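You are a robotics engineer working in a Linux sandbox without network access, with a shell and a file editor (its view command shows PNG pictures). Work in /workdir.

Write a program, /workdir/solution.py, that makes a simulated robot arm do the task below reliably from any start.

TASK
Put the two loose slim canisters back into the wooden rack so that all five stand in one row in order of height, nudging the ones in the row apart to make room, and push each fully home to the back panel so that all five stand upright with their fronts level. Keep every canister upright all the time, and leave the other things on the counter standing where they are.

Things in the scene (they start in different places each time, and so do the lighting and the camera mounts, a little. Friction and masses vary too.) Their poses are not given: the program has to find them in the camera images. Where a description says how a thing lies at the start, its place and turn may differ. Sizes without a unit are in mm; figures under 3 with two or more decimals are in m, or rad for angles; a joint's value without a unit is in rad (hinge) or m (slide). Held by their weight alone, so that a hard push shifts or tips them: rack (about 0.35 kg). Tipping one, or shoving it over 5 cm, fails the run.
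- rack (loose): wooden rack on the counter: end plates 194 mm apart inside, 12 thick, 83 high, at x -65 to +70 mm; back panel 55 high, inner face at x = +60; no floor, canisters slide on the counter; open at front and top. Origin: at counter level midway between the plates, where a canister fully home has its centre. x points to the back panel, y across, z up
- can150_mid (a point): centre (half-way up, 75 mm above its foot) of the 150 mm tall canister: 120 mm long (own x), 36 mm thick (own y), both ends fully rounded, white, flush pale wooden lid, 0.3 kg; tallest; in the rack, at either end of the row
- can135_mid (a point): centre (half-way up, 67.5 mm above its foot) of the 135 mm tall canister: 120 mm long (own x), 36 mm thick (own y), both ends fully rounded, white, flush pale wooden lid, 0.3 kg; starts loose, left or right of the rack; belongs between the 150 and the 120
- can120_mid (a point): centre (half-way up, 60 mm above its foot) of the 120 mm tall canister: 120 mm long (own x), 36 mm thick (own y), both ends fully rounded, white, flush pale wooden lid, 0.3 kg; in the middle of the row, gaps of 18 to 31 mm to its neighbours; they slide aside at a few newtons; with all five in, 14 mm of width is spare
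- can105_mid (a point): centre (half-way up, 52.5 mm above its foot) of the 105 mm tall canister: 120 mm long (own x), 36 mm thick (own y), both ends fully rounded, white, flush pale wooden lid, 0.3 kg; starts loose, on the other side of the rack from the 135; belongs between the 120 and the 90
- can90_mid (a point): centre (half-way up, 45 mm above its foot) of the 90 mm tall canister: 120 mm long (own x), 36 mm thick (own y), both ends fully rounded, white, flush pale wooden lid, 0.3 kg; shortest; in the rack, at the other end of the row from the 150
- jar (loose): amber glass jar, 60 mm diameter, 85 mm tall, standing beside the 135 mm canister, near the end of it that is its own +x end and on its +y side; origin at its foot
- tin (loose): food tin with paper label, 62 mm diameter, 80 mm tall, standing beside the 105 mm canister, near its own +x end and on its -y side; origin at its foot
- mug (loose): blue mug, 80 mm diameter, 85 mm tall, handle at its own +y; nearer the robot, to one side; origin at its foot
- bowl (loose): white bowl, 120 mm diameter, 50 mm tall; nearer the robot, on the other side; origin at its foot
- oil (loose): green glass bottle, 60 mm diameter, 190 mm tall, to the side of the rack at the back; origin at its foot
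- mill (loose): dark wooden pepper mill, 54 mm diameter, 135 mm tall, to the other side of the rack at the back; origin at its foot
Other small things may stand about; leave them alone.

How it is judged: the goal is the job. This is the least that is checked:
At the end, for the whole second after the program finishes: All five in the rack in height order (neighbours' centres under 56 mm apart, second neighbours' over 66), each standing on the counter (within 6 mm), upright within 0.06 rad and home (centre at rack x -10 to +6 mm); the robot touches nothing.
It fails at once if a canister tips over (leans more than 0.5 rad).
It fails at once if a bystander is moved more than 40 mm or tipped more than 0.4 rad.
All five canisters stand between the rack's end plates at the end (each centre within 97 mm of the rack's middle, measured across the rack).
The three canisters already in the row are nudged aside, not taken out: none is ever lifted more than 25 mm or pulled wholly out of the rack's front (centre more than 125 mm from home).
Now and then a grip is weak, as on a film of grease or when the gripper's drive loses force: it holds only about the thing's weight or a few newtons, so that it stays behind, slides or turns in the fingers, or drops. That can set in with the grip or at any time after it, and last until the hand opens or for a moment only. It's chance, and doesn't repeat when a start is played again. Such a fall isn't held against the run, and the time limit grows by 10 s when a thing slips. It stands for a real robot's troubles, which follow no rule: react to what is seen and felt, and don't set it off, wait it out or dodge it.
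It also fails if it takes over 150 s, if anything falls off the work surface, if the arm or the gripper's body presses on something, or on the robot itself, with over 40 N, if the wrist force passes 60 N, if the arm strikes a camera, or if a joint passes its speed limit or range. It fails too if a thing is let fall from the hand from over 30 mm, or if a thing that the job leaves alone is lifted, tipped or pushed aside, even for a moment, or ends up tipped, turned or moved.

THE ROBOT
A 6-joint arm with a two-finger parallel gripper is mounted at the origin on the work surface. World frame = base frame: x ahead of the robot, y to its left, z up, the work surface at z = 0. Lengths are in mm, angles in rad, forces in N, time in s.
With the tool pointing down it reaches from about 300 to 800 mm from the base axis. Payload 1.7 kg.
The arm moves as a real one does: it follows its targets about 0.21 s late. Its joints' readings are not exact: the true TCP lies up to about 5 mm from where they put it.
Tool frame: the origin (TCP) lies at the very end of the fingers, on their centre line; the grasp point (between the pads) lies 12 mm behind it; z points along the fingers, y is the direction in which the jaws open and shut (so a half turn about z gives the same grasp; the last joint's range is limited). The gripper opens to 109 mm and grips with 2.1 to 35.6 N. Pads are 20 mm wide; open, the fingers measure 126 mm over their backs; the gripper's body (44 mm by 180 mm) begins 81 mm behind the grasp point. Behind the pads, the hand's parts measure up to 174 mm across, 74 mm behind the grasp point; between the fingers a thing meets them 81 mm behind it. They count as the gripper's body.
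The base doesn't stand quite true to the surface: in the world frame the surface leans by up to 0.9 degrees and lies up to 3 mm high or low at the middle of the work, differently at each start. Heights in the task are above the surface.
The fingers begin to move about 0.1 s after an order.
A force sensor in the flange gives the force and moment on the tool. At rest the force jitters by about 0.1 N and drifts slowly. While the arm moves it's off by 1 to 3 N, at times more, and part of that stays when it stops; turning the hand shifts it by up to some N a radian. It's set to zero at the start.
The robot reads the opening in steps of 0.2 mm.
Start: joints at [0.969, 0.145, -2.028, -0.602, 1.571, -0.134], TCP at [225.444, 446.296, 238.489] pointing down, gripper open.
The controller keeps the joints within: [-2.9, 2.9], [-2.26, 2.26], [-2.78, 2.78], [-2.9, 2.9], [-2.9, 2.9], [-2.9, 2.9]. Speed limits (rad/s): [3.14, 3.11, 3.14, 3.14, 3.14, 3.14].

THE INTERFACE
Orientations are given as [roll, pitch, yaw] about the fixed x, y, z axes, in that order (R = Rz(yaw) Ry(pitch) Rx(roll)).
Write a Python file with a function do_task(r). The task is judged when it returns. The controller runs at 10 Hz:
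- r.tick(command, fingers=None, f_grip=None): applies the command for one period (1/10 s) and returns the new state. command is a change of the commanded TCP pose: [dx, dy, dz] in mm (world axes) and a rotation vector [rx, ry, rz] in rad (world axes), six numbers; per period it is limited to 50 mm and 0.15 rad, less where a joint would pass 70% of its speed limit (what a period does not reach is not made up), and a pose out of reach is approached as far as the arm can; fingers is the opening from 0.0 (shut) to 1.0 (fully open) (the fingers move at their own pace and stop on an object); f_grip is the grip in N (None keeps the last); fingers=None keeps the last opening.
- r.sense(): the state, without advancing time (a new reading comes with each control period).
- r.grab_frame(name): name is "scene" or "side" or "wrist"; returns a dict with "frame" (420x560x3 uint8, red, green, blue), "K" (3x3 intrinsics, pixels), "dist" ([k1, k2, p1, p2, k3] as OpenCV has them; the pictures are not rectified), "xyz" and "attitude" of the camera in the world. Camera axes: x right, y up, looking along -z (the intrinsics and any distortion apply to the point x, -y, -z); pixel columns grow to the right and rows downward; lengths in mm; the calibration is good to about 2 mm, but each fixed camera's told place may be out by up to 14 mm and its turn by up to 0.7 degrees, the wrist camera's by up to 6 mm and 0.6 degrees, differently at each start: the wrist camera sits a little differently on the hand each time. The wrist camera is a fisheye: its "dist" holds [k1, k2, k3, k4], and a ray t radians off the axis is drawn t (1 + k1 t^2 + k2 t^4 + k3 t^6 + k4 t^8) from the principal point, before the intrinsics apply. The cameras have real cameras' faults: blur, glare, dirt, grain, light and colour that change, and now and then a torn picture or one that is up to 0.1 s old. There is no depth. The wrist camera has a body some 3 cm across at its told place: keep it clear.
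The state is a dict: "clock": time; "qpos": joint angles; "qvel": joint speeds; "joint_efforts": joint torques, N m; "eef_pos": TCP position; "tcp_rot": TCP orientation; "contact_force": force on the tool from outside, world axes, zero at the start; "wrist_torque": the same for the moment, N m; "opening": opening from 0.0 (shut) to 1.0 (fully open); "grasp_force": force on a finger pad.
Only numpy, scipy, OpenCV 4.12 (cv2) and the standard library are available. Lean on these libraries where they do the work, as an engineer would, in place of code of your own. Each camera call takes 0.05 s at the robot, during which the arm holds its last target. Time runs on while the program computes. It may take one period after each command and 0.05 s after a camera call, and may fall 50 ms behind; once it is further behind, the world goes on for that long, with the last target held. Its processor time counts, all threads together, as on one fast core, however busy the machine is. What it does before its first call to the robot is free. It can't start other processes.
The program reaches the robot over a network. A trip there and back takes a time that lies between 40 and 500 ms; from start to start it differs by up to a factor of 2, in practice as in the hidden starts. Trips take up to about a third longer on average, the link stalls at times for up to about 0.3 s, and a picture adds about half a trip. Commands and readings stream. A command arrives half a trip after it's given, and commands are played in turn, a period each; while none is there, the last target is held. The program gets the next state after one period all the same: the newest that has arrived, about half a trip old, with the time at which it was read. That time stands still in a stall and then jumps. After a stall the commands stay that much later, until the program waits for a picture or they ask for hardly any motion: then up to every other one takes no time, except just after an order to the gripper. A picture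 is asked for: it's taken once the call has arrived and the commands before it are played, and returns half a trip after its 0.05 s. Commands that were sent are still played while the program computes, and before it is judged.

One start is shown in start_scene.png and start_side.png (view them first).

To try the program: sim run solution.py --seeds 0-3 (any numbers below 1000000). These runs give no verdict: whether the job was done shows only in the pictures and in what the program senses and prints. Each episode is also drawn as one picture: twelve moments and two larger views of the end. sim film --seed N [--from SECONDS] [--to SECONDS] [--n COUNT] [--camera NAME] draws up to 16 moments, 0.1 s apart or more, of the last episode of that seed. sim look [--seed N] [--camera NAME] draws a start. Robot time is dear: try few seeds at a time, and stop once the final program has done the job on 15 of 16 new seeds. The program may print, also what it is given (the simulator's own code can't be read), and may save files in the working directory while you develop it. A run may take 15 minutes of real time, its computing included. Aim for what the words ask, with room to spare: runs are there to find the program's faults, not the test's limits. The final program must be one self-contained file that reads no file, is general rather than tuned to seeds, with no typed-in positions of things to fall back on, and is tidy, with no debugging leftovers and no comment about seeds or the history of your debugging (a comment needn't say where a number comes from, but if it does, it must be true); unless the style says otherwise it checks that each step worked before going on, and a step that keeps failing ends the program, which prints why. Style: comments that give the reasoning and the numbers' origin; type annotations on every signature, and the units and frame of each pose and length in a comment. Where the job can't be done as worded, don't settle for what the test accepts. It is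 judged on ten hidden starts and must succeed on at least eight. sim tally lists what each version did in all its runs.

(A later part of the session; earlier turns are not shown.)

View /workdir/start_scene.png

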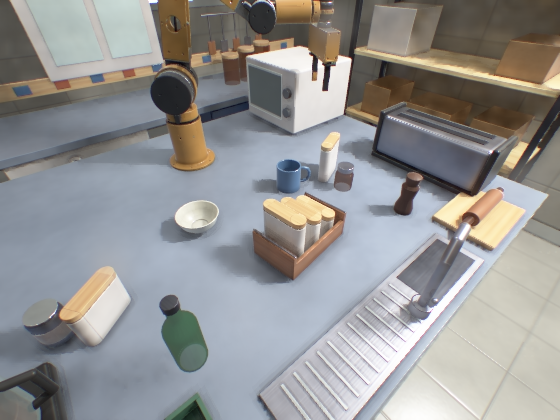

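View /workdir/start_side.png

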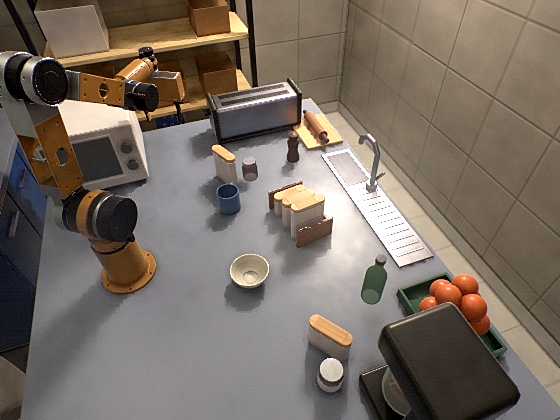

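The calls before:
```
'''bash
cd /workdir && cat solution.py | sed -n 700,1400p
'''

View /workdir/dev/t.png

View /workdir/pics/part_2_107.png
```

```text
    Best is central, where weight cannot turn it, and deep, so that a slip stays in the fingers.
    A grip further back sets the canister deeper in the rack, if something stands in front."""
    # Margins (mm) may be less than on the way, as the arm comes straight down here. At 30 mm
    # behind the centre the pads are still on the flat; at 90 mm up they are over jar, tin and mug.
    for margin, behind, tcp_z, yaw in product((10, 5), (0, 10, 20, 30),
                                              (LOW_TCP, 90, height - 22, height - 12), yaws):
        grip = Grip(yaw, behind, tcp_z)
        # The canister already stands clear at the pick, so only the hand needs room there.
        if max(at_pick.lift(np.append(spot[:2], yaw), grip.parts()[1:], margin),
               at_gap.lift(spot_in(gap, MOUTH_X + behind), grip.parts(), margin)) <= HEADROOM / 2:
            return grip
    raise StepFailed(f"there is no room to pick up the {height} mm canister and set it in its gap")


def plan_route(start: Array, end: Array, grip: Grip, obstacles: Obstacles) -> Array:
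    """Spots (n, 3) of a smooth, short route between two spots that stays low where it can."""
    def routes(bends: Array, count: int) -> Array:
        """The straight route, pulled aside at three knots by each column of `bends` (9, m)."""
        basis = CubicSpline(np.linspace(0, 1, 5), np.eye(5)[:, 1:4], bc_type="natural")
        return (np.linspace(start, end, count)
                + basis(np.linspace(0, 1, count)) @ bends.T.reshape(-1, 3, 3))

    def costs(bends: Array) -> Array:
        spots = routes(bends, 50)
        lifts = obstacles.lift(spots, grip.parts(), MARGIN + 3)
        near = obstacles.lift(spots, grip.parts(), 2 * MARGIN) > CARRY_LIFT
        # Straying (mm) is being near the limits of the arm's reach, so near its base that the survey
        # saw little, or swinging the hand further out to the side than it starts, towards fittings.
        tcp = grip.poses(spots, 0.0)
        span = abs(tcp[..., 1]) + 90 * abs(np.cos(tcp[..., 3]))
        astray = (np.maximum(abs(np.hypot(tcp[..., 0], tcp[..., 1]) - 560) - 225, 0)
                  + np.maximum(340 - spots[..., 0], 0)
                  + np.maximum(span - np.maximum(span[:, :1], 450), 0))
        rates = 1 + np.maximum(lifts - CARRY_LIFT, 0) / 4 + 1.5 * near + 2 * astray
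        # Even a short hop is dear: it is only up there that a slip can topple the canister.
        return np.sum(path_lengths(spots) * (rates[:, 1:] + rates[:, :-1]) / 2, 1) + 8 * lifts.max(1)

    best = differential_evolution(costs, [(-200, 200), (-200, 200), (-1.2, 1.2)] * 3, x0=np.zeros(9),
                                  popsize=8, maxiter=70, tol=0.002, recombination=0.9, rng=0,
                                  vectorized=True, updating="deferred", polish=False)
    return routes(best.x[:, None], 200)[0]


def ramped(route: Array, lifts: Array) -> Array:
    """The lowest lifts (mm) along a route that are nowhere below `lifts` nor steeper than 2:1."""
    along = np.append(0, np.cumsum(path_lengths(route)))
    return np.maximum(np.max(lifts - 2 * abs(along[:, None] - along), 1), CARRY_LIFT)


# -------------------------------------------------------------------------------------- motion

PERIOD = 0.1  # s
SETTLE = 5  # periods: the arm follows 0.21 s late, and takes as long again to come to rest
TRAVEL_Z = 208.0  # mm: the fingertips clear the tallest bystander, the bottle, by 18
FAST, CARRY, APPROACH, CONTACT = 420.0, 230.0, 140.0, 55.0  # top speeds, mm/s
ACCELERATION = 900.0  # mm/s^2: a tenth of g, which neither sways the arm nor shifts a load
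WORK_OPENING = 52.0  # mm: 8 either side of a canister, and room beside it in the row
GRIP_FORCE = 25.0  # N: ample even off centre, yet it lets a jammed canister slide
LEAST_WEIGHT = 1.3  # N: under half a canister's, and twice the drift seen in the vertical force
BUMP = 15.0  # N: well above the sensor's error in motion (6 seen) and the few N that a push takes


class Arm:
    """The robot, moved in the counter frame with its fingers pointing down."""

    def __init__(self, robot: Any) -> None:
        self.robot = robot
        self.calibration = Calibration()
        frame = robot.grab_frame("wrist")
        self.state = robot.sense()
        self.target = self.reported()  # world, 4x4: the sum of the commands so far
        self.camera_in_tool = np.linalg.inv(self.target) @ View.camera_in_world(frame)
        self.first_view = View(frame, self.camera_in_tool, self.opening)
        self.upward_forces: deque[float] = deque([0.0], maxlen=5)  # N, the last half second's
        self.empty_force = 0.0  # N: their level just before the last grip
        self.grip_z: float | None = None  # mm: TCP z at the grip, for as long as it lasts

    def reported(self) -> Array:
        """The tool frame in the world (4x4), as last read."""
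        return from_rpy(self.state["tcp_rot"], self.state["eef_pos"])

    def pose_of(self, tool: Array) -> Array:
        """The pose of a tool frame given in the world (4x4)."""
        tool = np.linalg.inv(self.calibration.counter) @ tool
        yaw = np.arctan2(tool[1, 0], tool[0, 0])
        bearing = np.arctan2(tool[1, 3], tool[0, 3])  # the last joint keeps the yaw within pi of it
        return np.append(tool[:3, 3], bearing + (yaw - bearing + np.pi) % (2 * np.pi) - np.pi)

    @property
    def pose(self) -> Array:
        """The commanded pose."""
        return self.pose_of(self.target)

    @property
    def spot(self) -> Array:
        """The commanded pose without its height."""
        return self.pose[[0, 1, 3]]

    @property
    def opening(self) -> float:
        """Between the pads, mm."""
        return self.state["opening"] * MAX_OPENING

    # ---- moving

    def tick(self, change: Array, **gripper: float) -> None:
        """One period; `change` is a shift (mm) and a rotation vector (rad), world axes."""
        self.state = self.robot.tick(change, **gripper)
        self.upward_forces.append(self.state["contact_force"][2])

    def wait(self, periods: int) -> None:
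        for _ in range(periods):
            self.tick(np.zeros(6))

    def wait_until(self, done: Callable[[], bool], complaint: str) -> None:
        for _ in range(20):  # 2 s outlast a slow link, a stall and the fingers' travel
            if done():
                return
            self.wait(1)
        raise StepFailed(complaint)

    def command(self, target: Array) -> None:
        """Command a tool frame (world, 4x4), in as many periods as the controller's limits ask."""
        shift = target[:3, 3] - self.target[:3, 3]
        spin = Rotation.from_matrix(target[:3, :3] @ self.target[:3, :3].T).as_rotvec()
        periods = 1 + int(max(np.linalg.norm(shift) / 49, np.linalg.norm(spin) / 0.148))
        for _ in range(periods):
            self.tick(np.append(shift, spin) / periods)
        self.target = target

    def follow(self, path: Array, speed: float, watch: Callable[[], None] | None = None) -> None:
        """Move through poses (n, 4), from rest to rest; `watch` may raise to stop the move."""
        path = np.vstack([self.pose, path])
        along = np.append(0, np.cumsum(path_lengths(path) + 1e-9))
        # Half a cosine wave: its peak speed is pi/2 L/T and its peak acceleration pi^2/2 L/T^2.
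        duration = max(np.pi / 2 * along[-1] / speed, np.pi * np.sqrt(along[-1] / 2 / ACCELERATION))
        phases = np.linspace(0, np.pi, int(np.ceil(duration / PERIOD)) + 1)[1:]
        force_before = self.state["contact_force"]
        for distance in along[-1] * (1 - np.cos(phases)) / 2:
            x, y, z, yaw = (np.interp(distance, along, column) for column in path.T)
            self.command(self.calibration.counter @ from_rpy((np.pi, 0, yaw), (x, y, z)))
            force = self.state["contact_force"]
            if min(np.linalg.norm(force - force_before), np.linalg.norm(force)) > BUMP:
                self.command(self.reported())  # takes back the commands that had run ahead
                raise StepFailed("the hand ran into something")
            if watch:
                watch()

    def move(self, spot: Array, z: float, speed: float,
             watch: Callable[[], None] | None = None) -> None:
        """Move the TCP straight to height z (mm) above a spot."""
        self.follow(np.array([spot[0], spot[1], z, spot[2]]), speed, watch)

    def move_z(self, z: float, speed: float) -> None:
        """Move the TCP straight up or down to height z (mm)."""
        self.move(self.spot, z, speed)

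    def rise(self) -> None:
        """Go straight up until clear of everything."""
        if self.pose[2] < TRAVEL_Z - 3:
            self.move_z(TRAVEL_Z, FAST)

    def travel(self, spot: Array, z: float = TRAVEL_Z) -> None:
        """Rise, then cross to height z (mm) above a spot."""
        self.rise()
        turning = abs(spot[2] - self.pose[3]) * YAW_ARM
        length = path_lengths(np.array([self.pose, [*spot[:2], z, spot[2]]]))[0]
        # The controller turns the hand at 1.5 rad/s at most.
        self.move(spot, z, min(FAST, 1.4 * YAW_ARM * (length + 1) / (turning + 1)))

    def take_bearings(self) -> None:
        """With the arm at rest, reckon anew from where it is, dropping any commands cut short."""
        self.wait(1)
        self.target = self.reported()

    def look(self) -> View:
        """A wrist picture, once the arm has come to rest."""
        self.wait(SETTLE)
        frame = self.robot.grab_frame("wrist")
        self.state = self.robot.sense()
        if path_lengths(np.array([self.pose, self.pose_of(self.reported())]))[0] > 5:
            self.wait(SETTLE)
            self.take_bearings()
        return View(frame, self.camera_in_tool, self.opening)

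    # ---- gripping

    def set_fingers(self, opening: float) -> None:
        """Order an opening (mm), without waiting for it."""
        self.tick(np.zeros(6), fingers=opening / MAX_OPENING, f_grip=GRIP_FORCE)

    def is_empty(self) -> bool:
        """Whether the fingers have shut further than a canister would let them."""
        return self.opening < 2 * RADIUS - 5

    def holds(self) -> bool:
        """Whether the fingers are firmly shut on something as thick as a canister."""
        return abs(self.opening - 2 * RADIUS) < 1.5 and self.state["grasp_force"] > GRIP_FORCE / 2

    def bears_weight(self) -> bool:
        """Whether a canister's weight hangs on the hand."""
        return self.empty_force - np.median(self.upward_forces) > LEAST_WEIGHT

    def check_hold(self) -> None:
        if not self.holds():
            raise StepFailed(f"the grip gave way (opening {self.opening:.0f} mm, "
                             f"{self.state['grasp_force']:.0f} N)")

    def pick_up(self, spot: Array, z: float, lift: float) -> None:
        """Come down to grip at a spot and height z, rise by `lift` (mm), and feel for the weight."""
        self.travel(spot)
        self.move_z(z, APPROACH)
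        self.wait(SETTLE - 1)
        self.empty_force = float(np.median(self.upward_forces))
        self.grip_z = z
        self.set_fingers(0)
        self.wait_until(self.holds, "the fingers did not get a firm hold")
        self.move_z(z + lift, CONTACT)
        self.wait_until(self.bears_weight, "the canister stayed behind")

    def put_down(self) -> None:
        """Stand the canister on the counter and let go. The grip stays firm to the end, or weight
        could turn it. One that has slid down to the counter already is not pressed into it."""
        if self.bears_weight():
            self.move_z(self.grip_z + 0.5, CONTACT)
        self.wait(SETTLE - 1)
        self.grip_z = None
        self.set_fingers(WORK_OPENING)
        self.wait_until(lambda: self.opening > WORK_OPENING - 8, "the fingers did not open")

    def get_clear(self) -> None:
        """After a failed step, leave any canister in the fingers standing, and rise."""
        self.wait(2 * SETTLE)  # until the readings are those of the arm at rest
        if self.grip_z is not None and not self.is_empty():
            self.put_down()
        self.grip_z = None
        self.move_z(TRAVEL_Z, APPROACH)


# ----------------------------------------------------------------------------------------- job

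# Poses (world frame) spread over the arm's reach, in a zigzag and fanned out, so that the views
# differ enough to fix heights and the camera's mount, and overlap widely from this height.
SURVEY = ((460, 290, 270, 0.5), (540, 100, 270, 0.1), (420, -100, 270, -0.1), (500, -290, 270, -0.5))
# Shares of an outline found. A true fit may lose a lid's back end against the rack and its sides
# against its neighbours; a false one can find both sides and an end, so only more is proof.
FAIR_SUPPORT, SURE_SUPPORT = 0.5, 0.8
END_Y = RACK_HALF_WIDTH - RADIUS - 0.5  # rack y of an outer canister, just off its plate
HOME_X = -1.0  # rack x to aim for: the arm errs by about 1 mm, and more would shove the rack
WIDE_GAP = 39.5  # mm: half of the 7 mm that the rack can spare for each gap
LEVEL, NEARLY_LEVEL = 2.5, 5.0  # mm short of the back panel: worth one more push; worth several
TRIES = 4  # of any one step
TIME_LIMIT = 150.0  # s


class Job:
    """What is known of the scene, and the steps that change it."""

    def __init__(self, robot: Any) -> None:
        self.arm = Arm(robot)
        self.calibration = self.arm.calibration
        self.tries: Counter[str] = Counter()
        self.survey()
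        self.tall_side = np.sign(self.in_rack(150)[1])  # the sign of rack y at the row's tall end

    # ---- seeing

    def survey(self) -> None:
        """Find everything and calibrate; if anything is unclear, look again from other poses."""
        views = [self.arm.first_view]
        for shift, poses in ((0, SURVEY), (40, SURVEY[::-1])):
            for x, y, z, yaw in poses:
                self.arm.travel(np.array([x - shift, y, yaw]), z)
                views.append(self.arm.look())
            try:
                self.read_scene(views)
                self.arm.take_bearings()
                return
            except StepFailed as failure:
                self.report(f"survey: {failure}")
                self.calibration.mount, self.calibration.counter = np.eye(4), np.eye(4)
        raise StepFailed("the survey failed twice")

    def read_scene(self, views: Sequence[View]) -> None:
        """Set the calibration, the canisters, the rack and the obstacle maps from survey views."""
        calibration = self.calibration
        row = find_row(Overhead(views, calibration))
        fit(views, list(row.values()), row.values(), calibration, (9, 4), calibrate=True)
        self.rack = find_rack(views, row, calibration)
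        self.canisters = row | find_loose(Overhead(views, calibration), self.rack)
        fit(views, self.things, self.things, calibration, (6, 3, 2), calibrate=True)
        if min(thing.support for thing in self.things) < FAIR_SUPPORT:
            raise StepFailed("the rack and the five canisters were not all found")
< truncated lines 294-329 >
...height]
        return min(canister.support for canister in wanted) >= FAIR_SUPPORT

    def search(self, view: View, height: int, near: Array, in_row: bool) -> Array:
        """The spot of the best lid of a height that overlaps no other canister: in the rack and
        its lane if `in_row`, else within a carry's stopping distance of the spot `near`."""
        if in_row:
            x, y = np.moveaxis(turn(GRID - self.rack.spot[:2], -self.rack.spot[2]), 2, 0)
            region = (x > (-40 if height in IN_ROW else LANE_X)) & (x < 4) & (abs(y) < END_Y + 3)
            yaws = self.rack.spot[2] + np.linspace(-0.3, 0.3, 9)
        else:
            region, yaws = (distance_map(near) < 200) & (distance_map(np.zeros(2)) < 790), ANY_YAW
        others = height_map(other for key, other in self.canisters.items()
                            if key != height and other.support >= FAIR_SUPPORT)
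        overlaps = [cv2.filter2D((others > 0) * 1.0, -1, 1.0 * (box_distance(
            turn(KERNEL_OFFSETS, -yaw), HALF_FLAT, 0) < RADIUS / 2)) > 0.5 for yaw in yaws]
        scores = Overhead([view], self.calibration).lid_scores(height, yaws, 1.0 if in_row else 2.0)
        return best_spot(scores, yaws, region & ~np.array(overlaps))[1]

    def measure_rack(self, view: View) -> None:
        """Follow the rack if it has been nudged. Its edges are faint and lie close together, so
        the narrowest search that fits is believed, and with no fit it is taken to have stayed."""
        expected = self.rack.spot
        for reaches in ((2.5, 2), (8, 3, 2)):
            fit([view], [self.rack], self.things, self.calibration, reaches)
            if self.rack.support >= SURE_SUPPORT:
                return
            self.rack.spot = expected

    def look_at_row(self) -> None:
        """Measure the rack and what is in it. The first pose lets the camera see past the lids to
        the back panel and past the fingers to the fronts; the others get round dirt and glare."""
        self.arm.rise()
        self.arm.set_fingers(WORK_OPENING)
        for x, y, z in ((-47, 0, TRAVEL_Z), (-80, -30, 230), (-110, 30, 250)):  # TCP, rack frame
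            self.arm.travel(spot_in(self.rack.spot, x, y), z)
            view = self.arm.look()
            if self.measure(view, self.row()):
                self.measure_rack(view)
                return
        raise StepFailed("cannot make out the canisters in the rack; one may have fallen over")

    def look_at_loose(self, height: int) -> None:
        """Measure a loose canister from just above it, first finding it from higher up if need be."""
        canister, z = self.canisters[height], TRAVEL_Z
        for _ in range(4):
            expected = canister.spot
            # Standing back a little puts the whole lid in view, ahead of the fingers.
            above = np.append(expected[:2], hand_yaws(expected, self.rack.spot[2])[0])
            self.arm.travel(spot_in(above, -35), z)
            found = self.measure(self.arm.look(), [height])
            if found and z == TRAVEL_Z and np.linalg.norm(canister.spot[:2] - expected[:2]) < 25:
                return
            z = TRAVEL_Z if found else SURVEY[0][2]
        raise StepFailed(f"cannot make out the {height} mm canister; it may have fallen over")

    # ---- where things are and belong

    def in_rack(self, height: int) -> Array:
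        """A canister's spot in the rack frame."""
        return relative(self.canisters[height].spot, self.rack.spot)

    def gap(self, height: int) -> Array:
        """A loose canister's home spot: midway between the front ends of its two neighbours."""
        neighbours = [self.in_rack(height + step) for step in (15, -15)]
        return spot_in(self.rack.spot, 0, np.mean([y - HALF_FLAT * yaw for _, y, yaw in neighbours]))

    def in_gap(self, height: int, least_x: float = MOUTH_X - 15) -> bool:
        """Whether a loose canister stands in line with its gap, beyond rack x `least_x` (mm)."""
        x, y, yaw = relative(self.canisters[height].spot, self.gap(height))
        return least_x < x < 20 and abs(y) < 10 and abs(yaw) < 0.2

    def row(self) -> list[int]:
        """The canisters that are in the rack, if only by their noses."""
        return [height for height in HEIGHTS if height in IN_ROW or self.in_gap(height)]

    def surroundings(self, without: int) -> Array:
        """Height map (mm) of the bystanders and of any other canister that is still loose."""
        return np.maximum(self.bystanders, height_map(
            self.canisters[height] for height in LOOSE if height not in (without, *self.row())))

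    # ---- making room

    def slide(self, height: int, stops: Sequence[float]) -> None:
        """Hold a canister of the row by its top 22 mm, above its lower neighbour and the plates,
        and slide it along the back panel through rack y `stops` (mm)."""
        arm, tcp_z = self.arm, height - 22.0
        ease = 6.0  # mm: takes its weight, or it would drag and tilt when the arm dips
        arm.pick_up(spot_in(self.rack.spot, *self.in_rack(height)[:2]), tcp_z, ease)
        try:
            for y in stops:
                arm.move(spot_in(self.rack.spot, HOME_X, y), tcp_z + ease, CONTACT, arm.check_hold)
                arm.wait(2)  # lets the arm finish the stroke
        finally:
            self.canisters[height].spot = arm.spot
        arm.put_down()

    def slide_tallest(self) -> None:
        self.slide(150, [self.tall_side * END_Y])

    def slide_middle(self) -> None:
        """Shove the shortest to its plate with the middle canister, then centre that one."""
        end = -self.tall_side * END_Y
        self.slide(120, [end + self.tall_side * 2 * RADIUS, (end + self.in_rack(150)[1]) / 2])
        self.canisters[90].spot = spot_in(self.rack.spot, self.in_rack(90)[0], end)

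    # ---- putting in

    def plan_carry(self, height: int) -> tuple[Grip, Array, int]:
        """A grip for a loose canister, the poses (n, 4) that carry it to the mouth of its gap, and
        how many of them come before the straight lane into the gap."""
        spot, gap, around = self.canisters[height].spot, self.gap(height), self.surroundings(height)
        rack = height_map([self.rack] + [self.canisters[h] for h in self.row() if h != height])
        in_lane = self.in_gap(height, LANE_X - 5)  # as it may be after a slip
        # In the lane the rack is no obstacle: the gap was made to fit.
        by_lane = Obstacles(around)
        by_route = by_lane if in_lane else Obstacles(around, rack, self.strays)
        yaws = hand_yaws(spot, gap[2])
        grip = choose_grip(height, spot, yaws[:1] if in_lane else yaws, gap,
                           by_lane if in_lane else Obstacles(around, rack), by_lane)
        start = np.append(spot[:2], grip.yaw)
        route = start[None] if in_lane else plan_route(start, spot_in(gap, LANE_X), grip, by_route)
        lane = np.linspace(route[-1], spot_in(gap, MOUTH_X + grip.behind), 30)
        spots = np.vstack([route, lane])
        lifts = ramped(spots, np.concatenate([by_route.lift(route, grip.parts(), MARGIN),
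                                              by_lane.lift(lane, grip.parts(), MARGIN - 4)]))
        # Both ends are reached straight down from wherever the ramps leave off.
        poses = grip.poses(np.vstack([start, spots, spots[-1]]),
                           np.concatenate([[CARRY_LIFT], lifts, [CARRY_LIFT]]))
        return grip, poses, len(route) + 1

    def insert(self, height: int) -> None:
        """Fetch a loose canister, stand it in the mouth of its gap and push it home."""
        arm = self.arm
        self.look_at_loose(height)
        grip, poses, lane = self.plan_carry(height)
        low = np.flatnonzero(poses[:, 2] <= grip.tcp_z + CARRY_LIFT + 0.01)
        check = low[low < lane][-1]  # the last place before the gap where it could be set down

        def watch() -> None:
            # If the grip weakens above an obstacle, it is best to go on to where it is low again.
            if arm.is_empty() or arm.pose[2] < grip.tcp_z + CARRY_LIFT + 1:
                arm.check_hold()
                # Inside the gap the neighbours may rub and take some of the weight.
                outside = relative(arm.spot, self.rack.spot)[0] < LANE_X - grip.behind
                if outside and not arm.bears_weight():
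                    raise StepFailed("the canister has slid down to the counter")

        arm.pick_up(poses[0, [0, 1, 3]], grip.tcp_z, CARRY_LIFT)
        try:
            arm.follow(poses[:check + 1], CARRY, watch)
            self.check_seat(height, grip)
            arm.follow(poses[check:lane], CARRY, watch)
            arm.follow(poses[lane:], APPROACH / 2, watch)
        except StepFailed:
            if not arm.is_empty() and arm.pose[2] > grip.tcp_z + CARRY_LIFT + 5:
                here = np.argmin(np.linalg.norm(poses[:, :3] - arm.pose[:3], axis=1))
                arm.follow(poses[low[low <= here][-1]:here + 1][::-1], APPROACH)  # back to low ground
            raise
        finally:
            # A canister that has left the fingers is nearer to where the arm was last read to be.
            last = arm.pose_of(arm.reported())[[0, 1, 3]] if arm.is_empty() else arm.spot
            self.canisters[height].spot = spot_in(last, grip.behind)
        arm.put_down()
        self.push_home(height, straddling=True)

    def check_seat(self, height: int, grip: Grip) -> None:
        """Make sure by a picture that the canister has not slid or turned in the fingers."""
        spot = spot_in(self.arm.spot, grip.behind)
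        for _ in range(2):  # a picture may be torn
            held = make_canister(height + CARRY_LIFT, spot)
            fit([self.arm.look()], [held], [], self.calibration, (9, 4, 2))
            # The hand hides its back end, so two thirds is full support.
            if held.support >= 0.45 and np.linalg.norm(held.spot[:2] - spot[:2]) < 5:
                return
        raise StepFailed("the canister has shifted in the fingers")

    # ---- pushing home

    def push_stroke(self, height: int) -> tuple[Array, Array, float | None]:
        """Where the TCP starts and ends (spots) to push a canister home, and the lowest z (mm) with
        room for the hand, as a low push is least apt to tip it; None if there is no room."""
        x, y, yaw = self.in_rack(height)
        reach = HALF_LENGTH + FINGER_HALF_WIDTH
        front_y = y - HALF_FLAT * yaw
        start = spot_in(self.rack.spot, x - reach - 9, front_y)
        end = (spot_in(self.gap(height), HOME_X - reach) if height in LOOSE and x < -20
               else spot_in(self.rack.spot, HOME_X - reach, front_y))
        tcp_z = LOW_TCP + Obstacles(self.surroundings(height)).lift(
            np.linspace(start, end, 12), hand_parts(0, LOW_TCP), 6).max()
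        return start, end, tcp_z if tcp_z <= height - 6 else None

    def push_home(self, height: int, straddling: bool = False) -> None:
        """Push a canister to the back panel with the shut fingers. If the open fingers are still
        `straddling` it, they just slide off its front end."""
        arm = self.arm
        start, end, tcp_z = self.push_stroke(height)
        if tcp_z is None:
            raise StepFailed(f"there is no room to push the {height} mm canister home")
        if straddling:
            arm.move_z(max(tcp_z, arm.pose[2]), APPROACH)
            arm.move(start, arm.pose[2], CARRY)
            arm.wait(3)  # the fingers obey sooner than the arm does
            arm.set_fingers(0)
            try:
                arm.wait_until(lambda: arm.opening < 10, "the fingers shut on the canister")
            except StepFailed:
                arm.grip_z = arm.pose[2]  # so that it is let go before the hand rises
                raise
        else:
            arm.set_fingers(0)
            arm.travel(start)
        arm.move_z(tcp_z, APPROACH)
        try:
            arm.move(end, tcp_z, CONTACT)
        finally:
            self.canisters[height].spot = spot_in(arm.spot, HALF_LENGTH + FINGER_HALF_WIDTH)
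        arm.wait(2)  # lets the arm finish the stroke
        arm.move(spot_in(end, -8), tcp_z, APPROACH)

    # ---- the whole job

    def next_step(self) -> tuple[str, Callable[[], None]] | None:
        """What the row, as last seen, needs next; None if nothing more can be done for it."""
        loose = [height for height in LOOSE if height not in self.row()]
        if len(loose) == len(LOOSE):
            y = {height: self.in_rack(height)[1] * self.tall_side for height in IN_ROW}
            if min(y[150] - y[120], y[120] - y[90]) - 2 * RADIUS < WIDE_GAP:
                if y[150] < END_Y - 3:
                    return "slide the 150 aside", self.slide_tallest
                return "slide the 120 and the 90 aside", self.slide_middle
        for height in sorted(self.row(), key=lambda h: self.in_rack(h)[0]):
            name, short = f"push the {height} home", -self.in_rack(height)[0]
            # Fine levelling comes last, and only with time for a push and a look (7 s) to spare.
            fine = not loose and not self.tries[name] and self.arm.state["clock"] < TIME_LIMIT - 15
            if short > (LEVEL if fine else NEARLY_LEVEL) and self.push_stroke(height)[2] is not None:
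                return name, partial(self.push_home, height)
        if loose:
            # The one nearer the rack's front goes first, as it may be in the other's way.
            front = spot_in(self.rack.spot, LANE_X)
            height = min(loose, key=lambda h: np.linalg.norm(self.canisters[h].spot[:2] - front[:2]))
            return f"put the {height} in", partial(self.insert, height)
        return None

    def report(self, text: str) -> None:
        print(f"{self.arm.state['clock']:5.1f} s: {text}")

    def run(self) -> None:
        """Look, do what the row needs, and look again, until it needs nothing."""
        self.look_at_row()
        while (step := self.next_step()) is not None:
            name, action = step
            self.tries[name] += 1
            if self.tries[name] > TRIES:
                raise StepFailed(f"'{name}' did not work in {TRIES} tries")
            self.report(name)
            try:
                action()
            except StepFailed as failure:
                self.report(str(failure))
                self.arm.get_clear()
            self.look_at_row()
        row = {height: self.in_rack(height) for height in HEIGHTS}
        self.report("rack x, y (mm) of the " + "; ".join(
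            f"{height}: {x:.1f}, {y:.1f}" for height, (x, y, _) in row.items()))
        if min(x for x, _, _ in row.values()) < -NEARLY_LEVEL:
            raise StepFailed("a canister is not home, and the hand has no room to push it")
        self.report("done")


def do_task(r: Any) -> None:
    """Do the job, or print why it had to be given up."""
    try:
        Job(r).run()
    except StepFailed as failure:
        print(f"Giving up: {failure}")
```

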